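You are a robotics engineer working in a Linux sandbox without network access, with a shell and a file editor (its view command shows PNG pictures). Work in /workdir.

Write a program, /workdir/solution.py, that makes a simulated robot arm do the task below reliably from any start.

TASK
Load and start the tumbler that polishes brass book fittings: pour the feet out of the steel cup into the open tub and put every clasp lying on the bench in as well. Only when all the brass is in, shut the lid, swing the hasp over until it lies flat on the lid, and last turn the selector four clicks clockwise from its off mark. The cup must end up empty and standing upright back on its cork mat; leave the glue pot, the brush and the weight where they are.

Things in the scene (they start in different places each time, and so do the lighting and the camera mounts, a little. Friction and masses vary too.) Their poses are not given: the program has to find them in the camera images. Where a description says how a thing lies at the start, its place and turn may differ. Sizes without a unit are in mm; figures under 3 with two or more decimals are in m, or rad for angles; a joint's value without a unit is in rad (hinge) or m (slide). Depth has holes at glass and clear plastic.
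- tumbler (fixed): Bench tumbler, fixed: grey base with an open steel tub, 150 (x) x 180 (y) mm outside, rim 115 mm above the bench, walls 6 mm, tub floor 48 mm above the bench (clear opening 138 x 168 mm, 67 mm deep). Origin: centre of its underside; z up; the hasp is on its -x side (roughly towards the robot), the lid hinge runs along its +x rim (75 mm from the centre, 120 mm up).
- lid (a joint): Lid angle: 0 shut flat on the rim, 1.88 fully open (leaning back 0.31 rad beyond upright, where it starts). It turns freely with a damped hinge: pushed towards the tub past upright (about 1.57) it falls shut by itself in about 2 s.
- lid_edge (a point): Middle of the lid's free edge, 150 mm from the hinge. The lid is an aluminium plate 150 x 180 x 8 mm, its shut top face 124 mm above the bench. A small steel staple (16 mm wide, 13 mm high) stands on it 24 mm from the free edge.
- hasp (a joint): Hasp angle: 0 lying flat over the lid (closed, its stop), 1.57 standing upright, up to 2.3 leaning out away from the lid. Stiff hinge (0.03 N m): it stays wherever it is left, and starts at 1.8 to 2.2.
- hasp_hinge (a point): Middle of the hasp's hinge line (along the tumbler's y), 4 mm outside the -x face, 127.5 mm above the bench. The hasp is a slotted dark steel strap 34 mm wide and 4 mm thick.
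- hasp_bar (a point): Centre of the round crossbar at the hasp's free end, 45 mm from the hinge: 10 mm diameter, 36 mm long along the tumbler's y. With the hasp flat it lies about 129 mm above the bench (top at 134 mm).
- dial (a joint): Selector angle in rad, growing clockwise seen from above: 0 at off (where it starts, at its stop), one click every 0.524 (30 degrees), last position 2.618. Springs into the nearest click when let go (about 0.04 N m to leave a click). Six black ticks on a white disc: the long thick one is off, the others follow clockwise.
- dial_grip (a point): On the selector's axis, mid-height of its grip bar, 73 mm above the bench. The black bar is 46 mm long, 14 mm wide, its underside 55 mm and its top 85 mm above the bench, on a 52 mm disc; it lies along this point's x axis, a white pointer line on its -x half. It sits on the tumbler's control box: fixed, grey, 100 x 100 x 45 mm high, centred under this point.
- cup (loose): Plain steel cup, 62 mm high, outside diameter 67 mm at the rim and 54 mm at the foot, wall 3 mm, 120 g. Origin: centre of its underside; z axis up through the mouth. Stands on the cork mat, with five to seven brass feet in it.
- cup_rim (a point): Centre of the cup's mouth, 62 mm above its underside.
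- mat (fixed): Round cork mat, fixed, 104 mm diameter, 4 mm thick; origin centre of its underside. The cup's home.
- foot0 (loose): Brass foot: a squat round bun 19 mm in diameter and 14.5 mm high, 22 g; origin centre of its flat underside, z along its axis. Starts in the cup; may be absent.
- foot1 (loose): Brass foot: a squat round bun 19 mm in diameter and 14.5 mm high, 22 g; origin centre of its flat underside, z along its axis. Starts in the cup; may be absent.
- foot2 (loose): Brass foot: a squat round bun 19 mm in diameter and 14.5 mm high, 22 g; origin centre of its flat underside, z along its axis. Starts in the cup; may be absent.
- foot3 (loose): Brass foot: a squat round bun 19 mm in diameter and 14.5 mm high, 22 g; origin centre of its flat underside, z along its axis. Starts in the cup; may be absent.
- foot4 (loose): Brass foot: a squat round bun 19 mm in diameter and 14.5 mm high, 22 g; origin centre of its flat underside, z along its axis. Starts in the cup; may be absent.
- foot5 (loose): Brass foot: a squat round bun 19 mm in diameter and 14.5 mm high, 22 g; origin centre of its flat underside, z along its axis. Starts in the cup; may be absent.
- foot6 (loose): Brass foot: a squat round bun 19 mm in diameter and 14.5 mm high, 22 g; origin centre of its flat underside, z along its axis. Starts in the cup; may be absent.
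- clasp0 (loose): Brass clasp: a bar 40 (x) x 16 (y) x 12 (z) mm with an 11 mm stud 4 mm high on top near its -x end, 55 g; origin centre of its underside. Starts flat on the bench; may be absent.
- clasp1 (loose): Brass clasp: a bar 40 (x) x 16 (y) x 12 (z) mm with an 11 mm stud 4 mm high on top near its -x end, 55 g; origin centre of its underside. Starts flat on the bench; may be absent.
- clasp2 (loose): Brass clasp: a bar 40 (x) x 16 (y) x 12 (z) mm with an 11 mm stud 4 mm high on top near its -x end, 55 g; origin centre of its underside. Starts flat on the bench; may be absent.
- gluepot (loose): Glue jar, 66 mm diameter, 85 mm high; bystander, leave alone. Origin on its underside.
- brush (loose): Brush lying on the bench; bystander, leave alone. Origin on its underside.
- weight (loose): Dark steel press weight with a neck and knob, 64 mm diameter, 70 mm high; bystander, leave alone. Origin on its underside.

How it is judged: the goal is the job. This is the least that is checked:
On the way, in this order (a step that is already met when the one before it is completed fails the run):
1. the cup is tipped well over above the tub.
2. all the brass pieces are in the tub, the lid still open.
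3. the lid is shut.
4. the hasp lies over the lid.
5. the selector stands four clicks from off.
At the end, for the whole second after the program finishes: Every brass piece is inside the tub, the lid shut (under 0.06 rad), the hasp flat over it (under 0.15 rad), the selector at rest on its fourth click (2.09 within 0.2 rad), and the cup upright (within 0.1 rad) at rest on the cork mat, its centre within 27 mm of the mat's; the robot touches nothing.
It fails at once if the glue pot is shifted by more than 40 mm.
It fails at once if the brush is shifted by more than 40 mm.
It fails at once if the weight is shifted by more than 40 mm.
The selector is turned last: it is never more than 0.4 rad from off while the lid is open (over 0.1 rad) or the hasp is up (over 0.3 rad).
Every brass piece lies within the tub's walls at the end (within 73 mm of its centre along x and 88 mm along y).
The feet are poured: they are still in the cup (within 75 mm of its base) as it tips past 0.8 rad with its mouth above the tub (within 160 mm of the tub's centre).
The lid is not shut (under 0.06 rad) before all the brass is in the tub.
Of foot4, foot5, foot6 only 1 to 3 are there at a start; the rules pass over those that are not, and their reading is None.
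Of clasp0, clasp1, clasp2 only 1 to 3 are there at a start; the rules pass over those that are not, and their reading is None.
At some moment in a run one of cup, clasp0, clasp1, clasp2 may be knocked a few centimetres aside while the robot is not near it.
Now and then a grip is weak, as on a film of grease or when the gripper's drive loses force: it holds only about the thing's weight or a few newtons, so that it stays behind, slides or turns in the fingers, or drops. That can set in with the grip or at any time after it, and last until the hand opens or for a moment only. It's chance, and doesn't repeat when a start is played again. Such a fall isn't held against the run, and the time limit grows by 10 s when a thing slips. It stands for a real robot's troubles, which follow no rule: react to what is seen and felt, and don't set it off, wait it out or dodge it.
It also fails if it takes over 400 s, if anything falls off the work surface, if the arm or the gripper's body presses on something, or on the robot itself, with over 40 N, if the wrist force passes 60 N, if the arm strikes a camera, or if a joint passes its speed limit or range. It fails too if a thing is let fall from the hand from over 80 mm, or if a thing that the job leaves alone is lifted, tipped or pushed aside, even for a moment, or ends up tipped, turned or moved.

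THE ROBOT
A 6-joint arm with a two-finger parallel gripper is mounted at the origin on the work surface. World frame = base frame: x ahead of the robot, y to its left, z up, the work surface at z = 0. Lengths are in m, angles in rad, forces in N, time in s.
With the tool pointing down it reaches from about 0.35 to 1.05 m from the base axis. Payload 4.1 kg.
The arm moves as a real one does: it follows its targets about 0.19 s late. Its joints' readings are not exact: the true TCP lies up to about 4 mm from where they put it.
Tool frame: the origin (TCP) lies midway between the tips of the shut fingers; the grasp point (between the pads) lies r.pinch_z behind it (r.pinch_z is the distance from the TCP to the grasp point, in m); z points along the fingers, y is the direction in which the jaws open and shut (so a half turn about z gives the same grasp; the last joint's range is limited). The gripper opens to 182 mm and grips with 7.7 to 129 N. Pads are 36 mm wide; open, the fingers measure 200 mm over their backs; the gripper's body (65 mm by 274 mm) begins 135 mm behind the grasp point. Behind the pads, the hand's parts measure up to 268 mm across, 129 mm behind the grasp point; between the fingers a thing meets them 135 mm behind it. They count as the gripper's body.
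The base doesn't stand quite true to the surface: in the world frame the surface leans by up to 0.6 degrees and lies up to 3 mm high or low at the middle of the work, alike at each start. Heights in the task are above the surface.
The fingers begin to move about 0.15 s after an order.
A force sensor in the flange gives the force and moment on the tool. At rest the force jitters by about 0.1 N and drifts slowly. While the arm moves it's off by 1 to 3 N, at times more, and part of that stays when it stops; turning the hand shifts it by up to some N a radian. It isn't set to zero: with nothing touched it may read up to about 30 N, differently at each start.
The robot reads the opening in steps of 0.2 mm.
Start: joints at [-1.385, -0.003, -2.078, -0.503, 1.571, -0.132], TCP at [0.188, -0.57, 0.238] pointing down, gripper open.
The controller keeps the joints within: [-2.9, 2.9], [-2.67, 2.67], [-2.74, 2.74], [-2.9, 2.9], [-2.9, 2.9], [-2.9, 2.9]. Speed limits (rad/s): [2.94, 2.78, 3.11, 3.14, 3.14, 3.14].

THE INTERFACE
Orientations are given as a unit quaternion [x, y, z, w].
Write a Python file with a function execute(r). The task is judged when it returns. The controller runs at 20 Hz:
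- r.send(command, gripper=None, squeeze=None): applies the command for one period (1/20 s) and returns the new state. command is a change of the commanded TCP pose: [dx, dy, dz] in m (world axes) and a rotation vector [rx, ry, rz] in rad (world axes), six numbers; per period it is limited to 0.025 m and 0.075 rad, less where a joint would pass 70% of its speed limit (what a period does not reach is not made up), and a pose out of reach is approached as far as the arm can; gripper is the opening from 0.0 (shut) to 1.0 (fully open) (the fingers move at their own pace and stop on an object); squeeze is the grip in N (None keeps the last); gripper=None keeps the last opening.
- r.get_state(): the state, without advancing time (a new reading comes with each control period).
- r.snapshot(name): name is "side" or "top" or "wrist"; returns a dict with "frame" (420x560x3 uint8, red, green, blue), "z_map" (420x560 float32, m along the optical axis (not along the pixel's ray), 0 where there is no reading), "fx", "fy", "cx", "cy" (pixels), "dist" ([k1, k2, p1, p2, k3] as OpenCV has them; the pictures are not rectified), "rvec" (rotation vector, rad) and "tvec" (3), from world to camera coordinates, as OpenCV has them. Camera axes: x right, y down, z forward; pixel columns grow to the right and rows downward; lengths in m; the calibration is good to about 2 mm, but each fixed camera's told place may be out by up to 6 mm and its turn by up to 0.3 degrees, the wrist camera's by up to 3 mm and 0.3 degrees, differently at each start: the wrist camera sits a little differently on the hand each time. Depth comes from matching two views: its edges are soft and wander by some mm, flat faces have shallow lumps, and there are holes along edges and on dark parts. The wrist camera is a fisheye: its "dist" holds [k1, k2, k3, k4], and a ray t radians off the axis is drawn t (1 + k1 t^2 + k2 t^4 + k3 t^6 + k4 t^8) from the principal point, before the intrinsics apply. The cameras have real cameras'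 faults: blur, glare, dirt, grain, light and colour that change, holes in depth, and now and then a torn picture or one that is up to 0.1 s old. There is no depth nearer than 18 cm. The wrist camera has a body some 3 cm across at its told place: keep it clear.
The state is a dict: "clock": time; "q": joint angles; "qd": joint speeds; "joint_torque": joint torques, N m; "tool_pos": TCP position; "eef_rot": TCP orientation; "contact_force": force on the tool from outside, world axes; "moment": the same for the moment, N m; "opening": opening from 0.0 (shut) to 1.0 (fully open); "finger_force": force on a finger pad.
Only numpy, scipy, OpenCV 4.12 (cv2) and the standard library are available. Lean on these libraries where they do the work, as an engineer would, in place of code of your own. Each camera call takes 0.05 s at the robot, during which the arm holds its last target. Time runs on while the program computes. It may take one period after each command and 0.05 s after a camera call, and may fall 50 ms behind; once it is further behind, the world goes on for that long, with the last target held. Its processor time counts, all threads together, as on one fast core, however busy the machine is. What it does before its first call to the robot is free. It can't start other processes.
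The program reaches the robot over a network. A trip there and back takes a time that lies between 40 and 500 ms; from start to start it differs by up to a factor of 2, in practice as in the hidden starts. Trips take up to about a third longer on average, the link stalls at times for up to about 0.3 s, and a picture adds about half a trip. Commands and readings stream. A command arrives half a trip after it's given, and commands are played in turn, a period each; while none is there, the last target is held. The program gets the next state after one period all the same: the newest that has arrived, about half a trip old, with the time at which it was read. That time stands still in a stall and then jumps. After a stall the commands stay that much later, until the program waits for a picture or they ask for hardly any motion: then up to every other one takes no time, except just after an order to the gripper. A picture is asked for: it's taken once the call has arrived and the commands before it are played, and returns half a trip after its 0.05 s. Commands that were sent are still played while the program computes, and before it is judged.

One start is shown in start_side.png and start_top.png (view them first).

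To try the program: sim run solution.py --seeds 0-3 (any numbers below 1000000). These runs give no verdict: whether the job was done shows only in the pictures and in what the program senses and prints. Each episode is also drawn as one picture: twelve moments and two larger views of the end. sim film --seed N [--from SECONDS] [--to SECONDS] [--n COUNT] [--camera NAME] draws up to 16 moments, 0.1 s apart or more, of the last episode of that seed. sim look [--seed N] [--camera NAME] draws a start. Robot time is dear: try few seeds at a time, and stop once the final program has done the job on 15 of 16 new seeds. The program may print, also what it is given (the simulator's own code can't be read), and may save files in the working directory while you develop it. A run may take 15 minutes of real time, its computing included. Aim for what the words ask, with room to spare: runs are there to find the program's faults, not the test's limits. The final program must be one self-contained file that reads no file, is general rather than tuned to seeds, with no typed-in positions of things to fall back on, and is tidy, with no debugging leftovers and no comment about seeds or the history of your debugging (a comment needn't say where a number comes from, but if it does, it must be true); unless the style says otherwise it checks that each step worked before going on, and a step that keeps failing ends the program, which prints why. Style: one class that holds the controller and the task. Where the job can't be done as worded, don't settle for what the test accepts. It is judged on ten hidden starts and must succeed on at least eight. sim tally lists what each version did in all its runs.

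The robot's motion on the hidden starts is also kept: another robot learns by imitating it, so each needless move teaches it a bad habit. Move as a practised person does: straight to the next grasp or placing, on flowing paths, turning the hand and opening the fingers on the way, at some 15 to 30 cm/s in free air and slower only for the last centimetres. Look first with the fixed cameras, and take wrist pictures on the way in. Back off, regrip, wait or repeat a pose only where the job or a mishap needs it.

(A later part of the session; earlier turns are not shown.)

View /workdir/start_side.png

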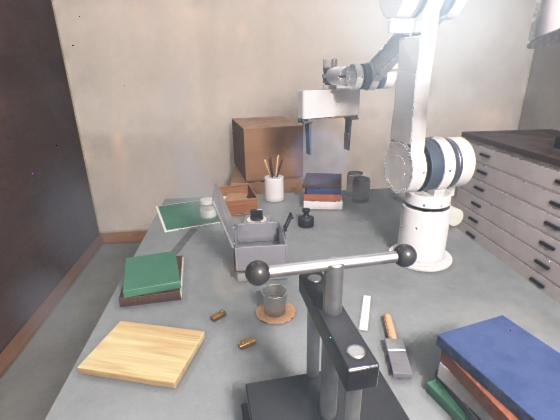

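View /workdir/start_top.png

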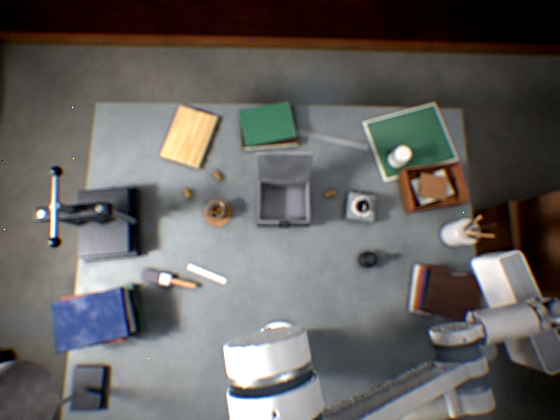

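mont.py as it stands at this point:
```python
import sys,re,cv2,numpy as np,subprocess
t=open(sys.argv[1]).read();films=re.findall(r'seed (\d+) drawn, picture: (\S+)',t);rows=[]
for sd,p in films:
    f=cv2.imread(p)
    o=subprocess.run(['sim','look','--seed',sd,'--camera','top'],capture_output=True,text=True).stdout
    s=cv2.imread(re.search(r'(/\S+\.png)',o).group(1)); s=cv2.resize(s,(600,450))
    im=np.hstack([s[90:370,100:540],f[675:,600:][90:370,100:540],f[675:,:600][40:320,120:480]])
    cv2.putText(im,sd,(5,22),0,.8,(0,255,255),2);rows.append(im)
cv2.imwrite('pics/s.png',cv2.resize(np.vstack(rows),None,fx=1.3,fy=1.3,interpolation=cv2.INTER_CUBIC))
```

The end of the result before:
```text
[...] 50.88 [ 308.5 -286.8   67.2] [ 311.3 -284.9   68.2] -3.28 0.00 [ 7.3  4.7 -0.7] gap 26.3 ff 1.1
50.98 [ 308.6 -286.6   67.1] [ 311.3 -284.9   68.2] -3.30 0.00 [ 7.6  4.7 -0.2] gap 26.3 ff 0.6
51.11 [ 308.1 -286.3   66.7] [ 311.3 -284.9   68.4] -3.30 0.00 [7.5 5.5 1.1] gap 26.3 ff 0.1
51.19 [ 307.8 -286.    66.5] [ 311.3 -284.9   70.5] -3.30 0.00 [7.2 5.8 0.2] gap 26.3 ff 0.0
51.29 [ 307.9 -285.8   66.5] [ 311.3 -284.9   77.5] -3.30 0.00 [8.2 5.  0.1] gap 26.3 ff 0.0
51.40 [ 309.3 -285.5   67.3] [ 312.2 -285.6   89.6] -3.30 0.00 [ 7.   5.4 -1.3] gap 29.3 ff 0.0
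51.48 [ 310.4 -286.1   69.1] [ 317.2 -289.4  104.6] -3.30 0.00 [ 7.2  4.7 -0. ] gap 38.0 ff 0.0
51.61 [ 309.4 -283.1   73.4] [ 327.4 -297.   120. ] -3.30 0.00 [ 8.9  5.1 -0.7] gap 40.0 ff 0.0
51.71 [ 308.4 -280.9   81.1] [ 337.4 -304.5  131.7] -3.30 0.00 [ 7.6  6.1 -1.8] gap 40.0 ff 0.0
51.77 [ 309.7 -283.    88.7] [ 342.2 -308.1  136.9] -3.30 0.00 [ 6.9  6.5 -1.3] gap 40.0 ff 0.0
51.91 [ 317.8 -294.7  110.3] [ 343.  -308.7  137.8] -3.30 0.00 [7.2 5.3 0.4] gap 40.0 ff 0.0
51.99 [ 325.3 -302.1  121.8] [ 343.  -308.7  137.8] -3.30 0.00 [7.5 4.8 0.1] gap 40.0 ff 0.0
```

```bash
cd /workdir && awk 'length>120' solution.py; sed -n '/def pour_plans/,/return plans/p;/def plan_piece_grasp/,/a piece of brass/p' solution.py; cp solution.py final3.py; sim run solution.py --seeds 300-303 > o1.txt 2>&1; grep -v "drawn\|printed:" o1.txt | cut -c1-200; sim tally | tail -1; python3 mont.py o1.txt
```

View /workdir/pics/s.png

```text
    def pour_plans(self, held):
        """(cost, poses) for tipping the held cup along the tub, to either side, as low as is free.

        The hand leans away from the open lid while its wide body passes it. That lets
        the cup's lip dip below the rim before the feet slide, so that their fall is short.
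        """
        middle, upright = held.base + CUP_HEIGHT / 2 * held.axis, self.upright_pitch(held)
        tips = np.vstack([self.cup_points(held), self.finger_points(CUP_FOOT_R + CUP_RIM_R)])
        tilts = np.linspace(0, POUR_TILT, 19)
        advances = np.interp(tilts, [0, 1.1, POUR_TILT], [-0.085, -0.012, 0.004])
        heights = np.interp(tilts, [0.4, 1.2, 1.9], [0.165, 0.127, 0.144])
        leans = np.interp(tilts - abs(upright), [-1.05, -0.4, 0.6, 1.15], [0, 1, 1, 0])
        plans = []
        for turn in (1.25, 1.45, 1.65, 1.85, -1.25, -1.45, -1.65, -1.85):
            towards = self.tub[3] + turn
            yaw = towards + np.pi * (upright < 0)
            away = -np.sign(turn * upright) * np.interp(abs(turn), [1.45, 1.85], [0.34, 0.2])
            poses = np.array([self.pose_with(self.from_tub(0.006 * lean, 0, height) + advance * self.heading(towards),
                                             yaw, upright - np.sign(upright) * tilt, middle, lean * away)
                              for tilt, advance, height, lean in zip(tilts, advances, heights, leans)])
            lift = self.lift_needed(poses, tips, 0.012, 0.012).clip(0)
            lift = (lift - 0.05 * np.abs(tilts - tilts[:, None])).max(1)
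            poses[:, 2] += lift
            strain, extra_fall = self.strain(self.solve_arm(poses)[1]).max(), lift[tilts > 1.4].max()
            if np.isfinite(strain):
                plans.append((strain + 15 * lift.max() + 100 * extra_fall + 1e4 * extra_fall ** 2, poses))
        return plans
    def plan_piece_grasp(self, piece):
        """Across the piece's middle if there is room, else end to end, off centre, leaning or askew."""
        self.build_map(skip=piece)
        beside_mat = np.hypot(*(piece.at - self.mat)[:2]) < MAT_R + 0.035
        point = np.r_[piece.at[:2], self.bench_z(piece.at) + (0.005 if beside_mat else 0.0018)]
        leans_and_offsets = ((0, 0.011), (0.2, 0), (0.4, 0), (0.2, 0.018), (0.35, 0.013), (0.6, 0))
        variants = np.array([(flip, 0, 0) for flip in (0, np.pi)]
                            + [(flip, sign * pitch, sign * offset) for pitch, offset in leans_and_offsets
                               for sign in (1, -1) for flip in (0, np.pi)])
        options = []
        for turn, price in ((0, 0), (np.pi / 2, 1.5), (0.5, 10), (-0.5, 10)):
            width = piece.width * np.cos(turn) + piece.length * abs(np.sin(turn))
            poses = np.array([self.pose_with(point, piece.yaw + turn + flip, pitch,
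                                             (offset - PAD_HALF / 2 * np.sign(pitch), 0, 0))
                              for flip, pitch, offset in variants])
            poses[:, 2] = point[2] + PAD_HALF * np.abs(np.sin(poses[:, 4]))
            views = self.view_poses(poses)
            prices = price + 12 * np.abs(variants[:, 1]) + 150 * np.abs(variants[:, 2])
            prices += 0.5 * np.abs(poses[:, 3] - self.tub[3]) / TURN_RATE
            for jaw, tight in ((width + 0.022, 0), (width + 0.011, 1)):
                costs = self.crowding(poses, jaw) + prices + tight
                options += [(cost, view, (pose, view, jaw, width)) for cost, pose, view in zip(costs, poses, views)]
        return self.cheapest(options, "a piece of brass")
seed 300: ran (51.16 s, 1.32 s of it while the program computed)
  peaks (forces smoothed over 0.04 s; joint_speed as a share of its limit): {'wrist_N': 8.79, 'joint_speed': 0.48}
    done at 49.7 s: cup emptied, 1 piece(s) loaded from the bench
seed 301: ran (68.86 s, 1.73 s of it while the program computed)
  peaks (forces smoothed over 0.04 s; joint_speed as a share of its limit): {'wrist_N': 11.5, 'joint_speed': 0.48}
    done at 67.4 s: cup emptied, 3 piece(s) loaded from the bench
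seed 302: ran (56.62 s, 1.38 s of it while the program computed)
  peaks (forces smoothed over 0.04 s; joint_speed as a share of its limit): {'wrist_N': 6.74, 'joint_speed': 0.48}
    done at 55.2 s: cup emptied, 2 piece(s) loaded from the bench
seed 303: ran (70.48 s, 1.74 s of it while the program computed)
  peaks (forces smoothed over 0.04 s; joint_speed as a share of its limit): {'wrist_N': 9.5, 'joint_speed': 0.48}
    49.5 s: load_piece: the brass is not where it was seen
    done at 69.0 s: cup emptied, 3 piece(s) loaded from the bench
4 run
version 31, solution.py as it stands: 4 runs, on seeds 300-303; peak wrist force 12 N, highest fall 48 mm, largest shift of a thing to be left alone 0 mm
```

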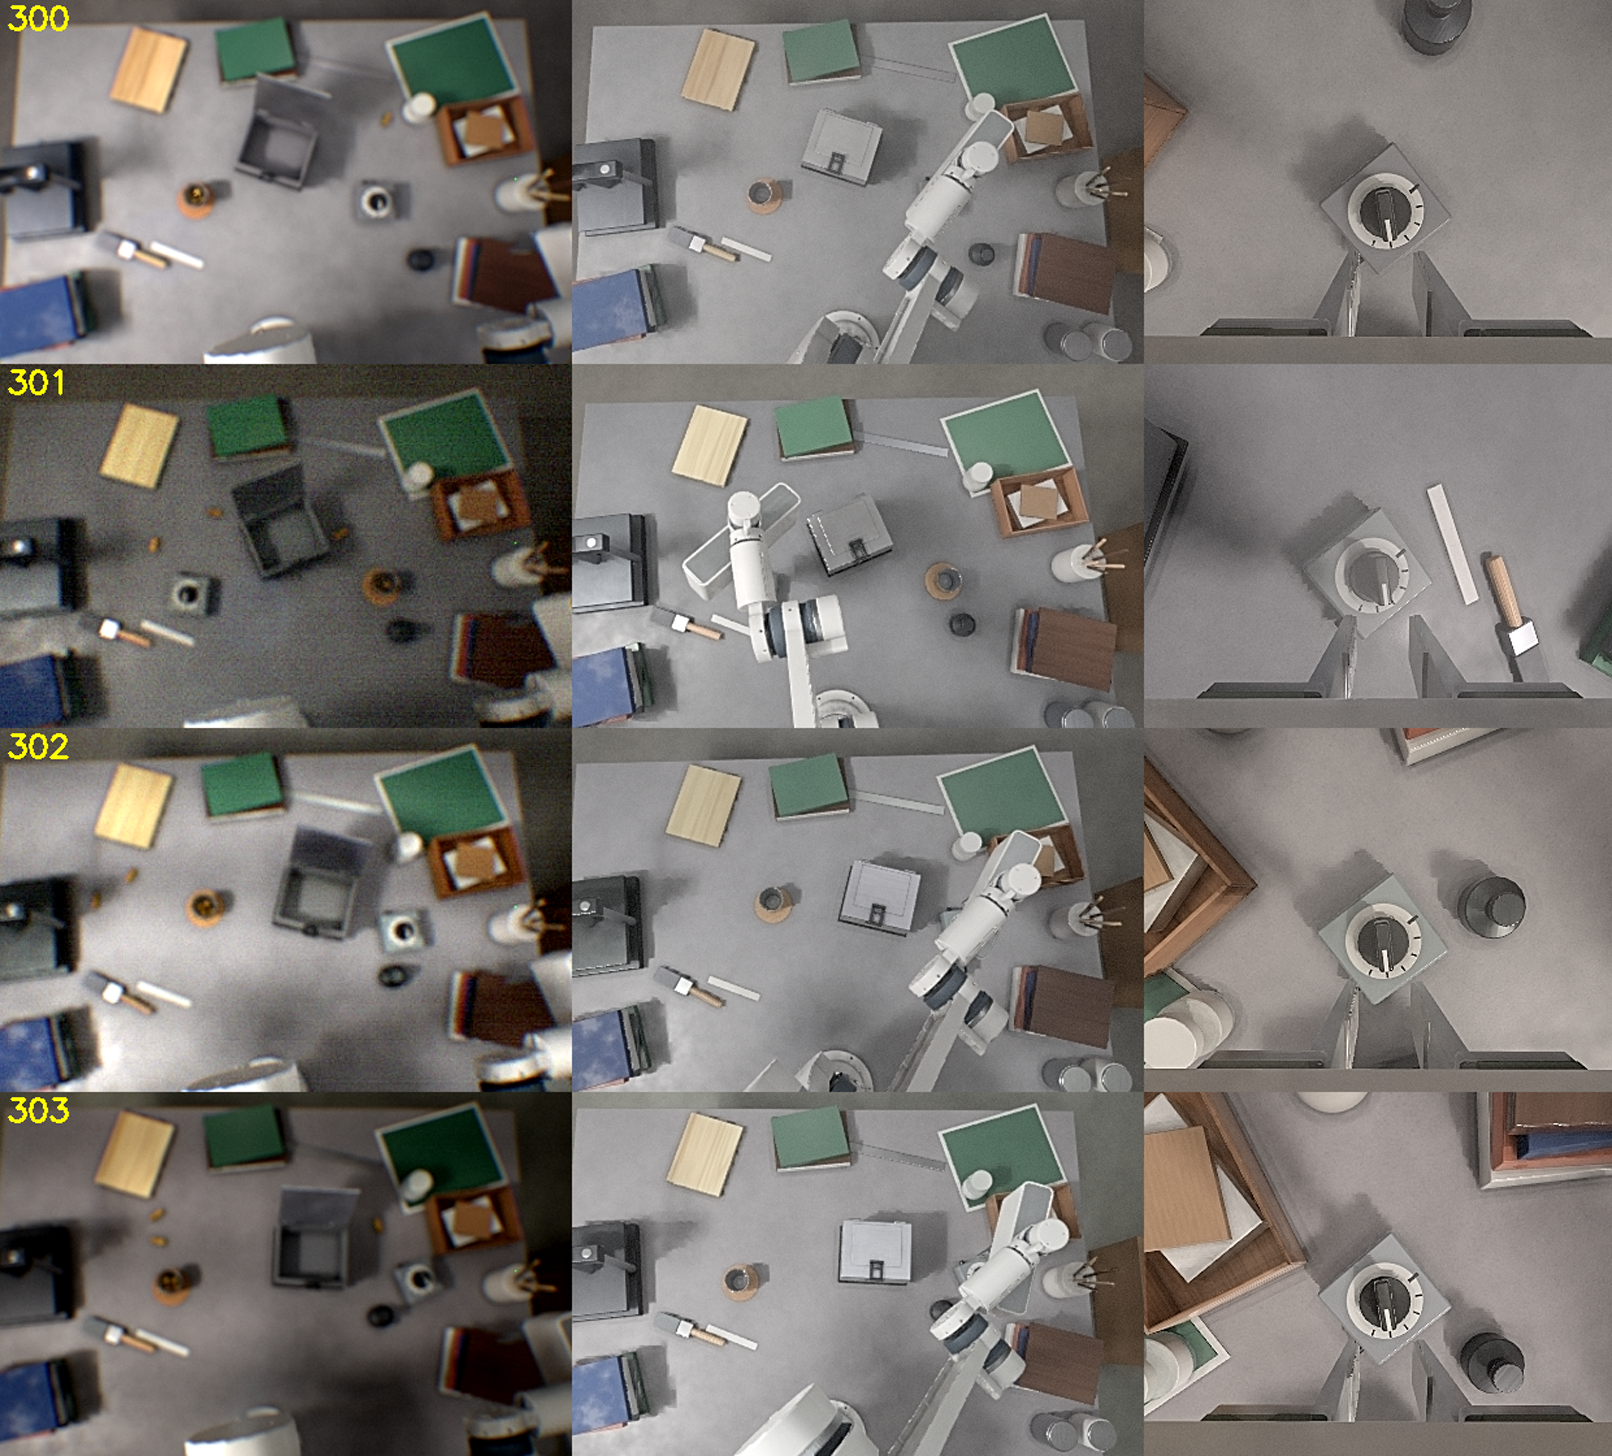

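```bash
cd /workdir && p=$(sim film --seed 303 --from 44 --to 51 --n 9 --camera wrist | grep -o '/.*png'); cp $p pics/a.png; sim run solution.py --seeds 304-307 > o2.txt 2>&1; grep -v "drawn\|printed:" o2.txt | cut -c1-200; sim tally | tail -1; python3 mont.py o2.txt
```

View /workdir/pics/a.png

View /workdir/pics/s.png

```text
seed 304: ran (69.33 s, 1.62 s of it while the program computed)
  peaks (forces smoothed over 0.04 s; joint_speed as a share of its limit): {'wrist_N': 7.09, 'joint_speed': 0.48}
    28.9 s: load_piece: the load slipped out of the fingers
    done at 67.9 s: cup emptied, 3 piece(s) loaded from the bench
seed 305: ran (62.94 s, 1.53 s of it while the program computed)
  peaks (forces smoothed over 0.04 s; joint_speed as a share of its limit): {'wrist_N': 7.4, 'joint_speed': 0.48}
    27.8 s: load_piece: the load slipped out of the fingers
    done at 61.5 s: cup emptied, 1 piece(s) loaded from the bench
seed 306: ran (65.44 s, 1.62 s of it while the program computed)
  peaks (forces smoothed over 0.04 s; joint_speed as a share of its limit): {'wrist_N': 9.5, 'joint_speed': 0.48}
    26.1 s: load_piece: the load slipped out of the fingers
    done at 64.0 s: cup emptied, 3 piece(s) loaded from the bench
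seed 307: ran (50.13 s, 1.38 s of it while the program computed)
  peaks (forces smoothed over 0.04 s; joint_speed as a share of its limit): {'wrist_N': 7.27, 'joint_speed': 0.47}
    done at 48.7 s: cup emptied, 1 piece(s) loaded from the bench
4 run
version 31, solution.py as it stands: 8 runs, on seeds 300-307; peak wrist force 12 N, highest fall 58 mm, largest shift of a thing to be left alone 0 mm
```

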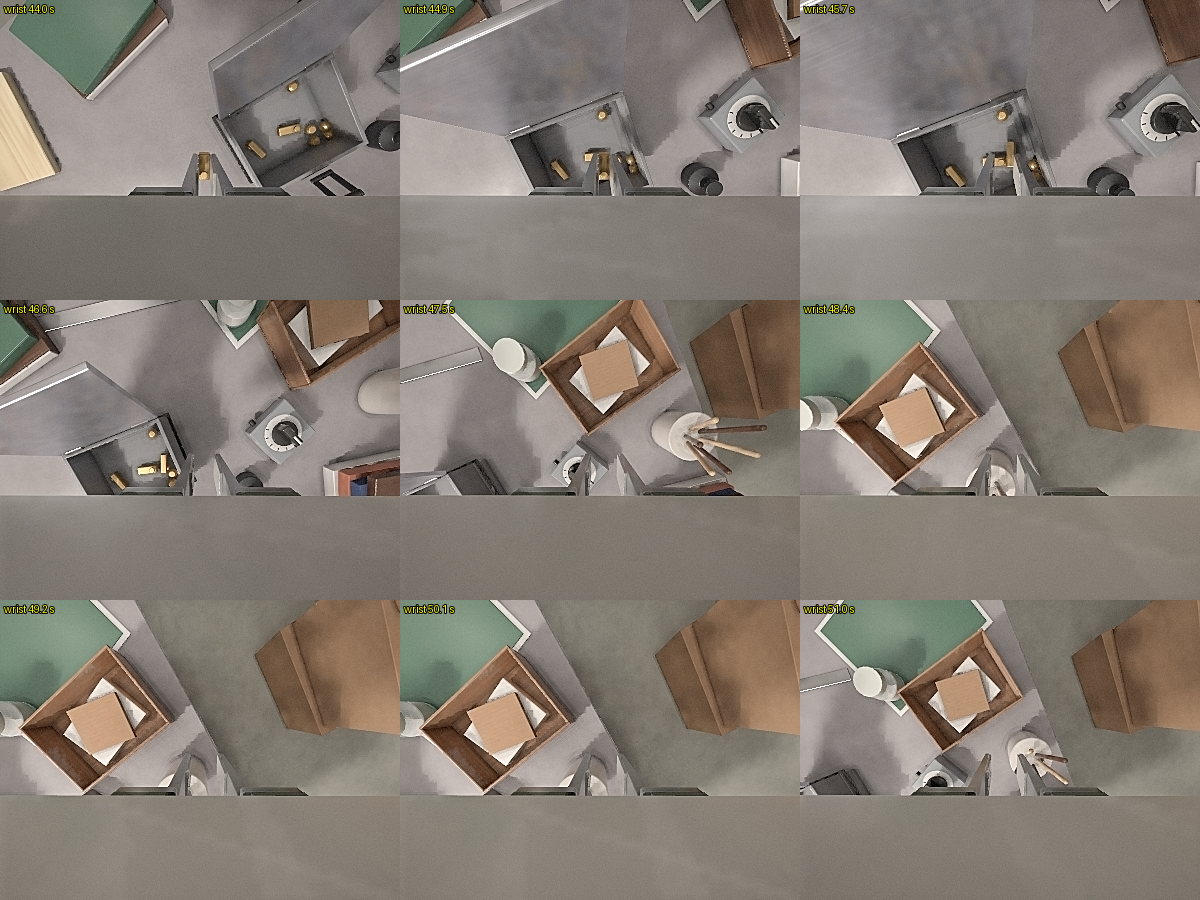

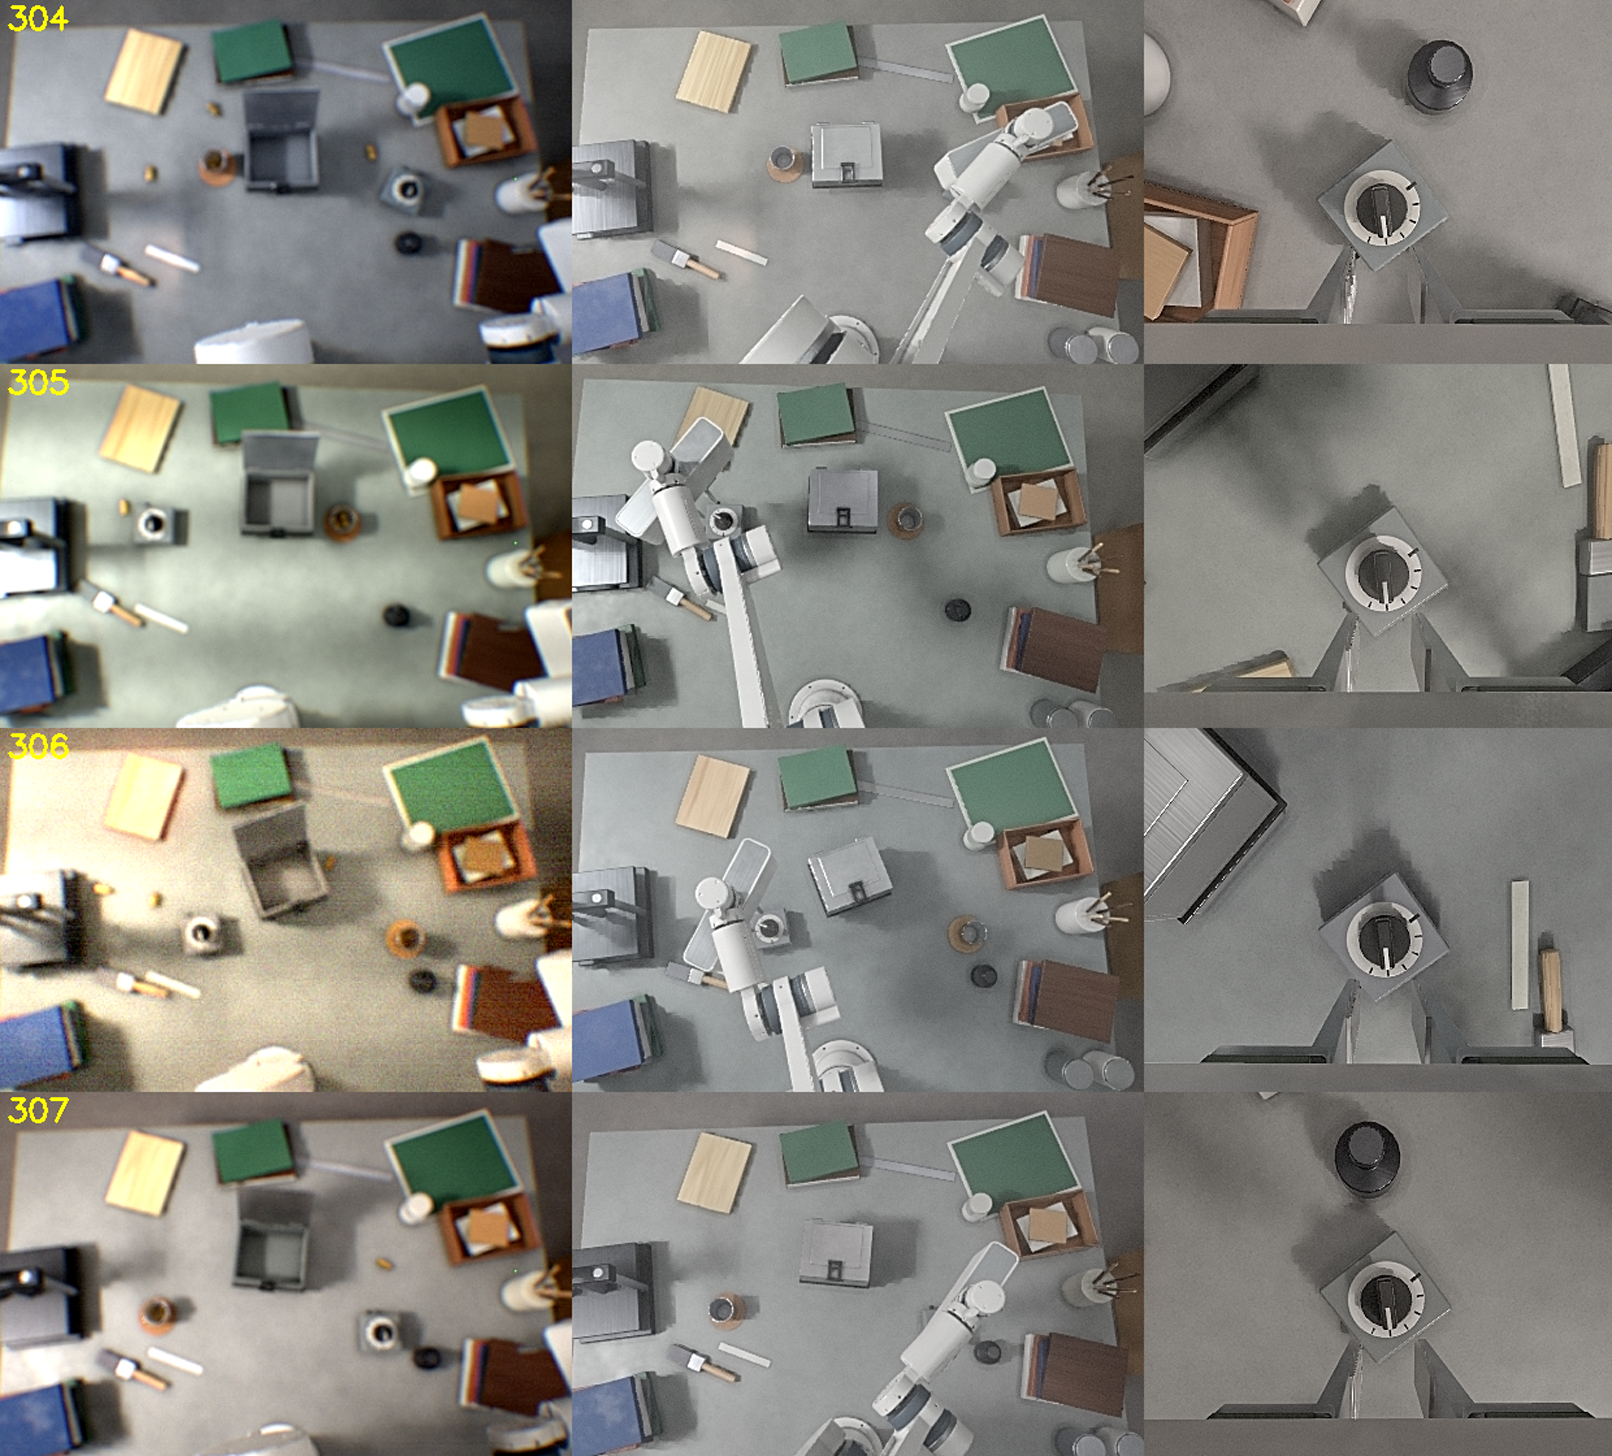

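```bash
cd /workdir && python3 - <<'EOF'
import subprocess,re,cv2,numpy as np
rows=[]
for sd,T in((304,28.9),(305,27.8),(306,26.1)):
    o=subprocess.run(['sim','film','--seed',str(sd),'--from',str(T-2.0),'--to',str(T),'--n','9','--camera','wrist'],capture_output=True,text=True).stdout
    f=cv2.imread(re.search(r'(/\S+\.png)',o).group(1))
    rows.append(np.hstack([cv2.resize(f[k//3*300:k//3*300+300,k%3*400:k%3*400+400][110:200,165:245],None,fx=2.3,fy=2.3,interpolation=cv2.INTER_CUBIC) for k in range(9)]))
cv2.imwrite('pics/a.png',np.vstack(rows))
EOF
```

View /workdir/pics/a.png

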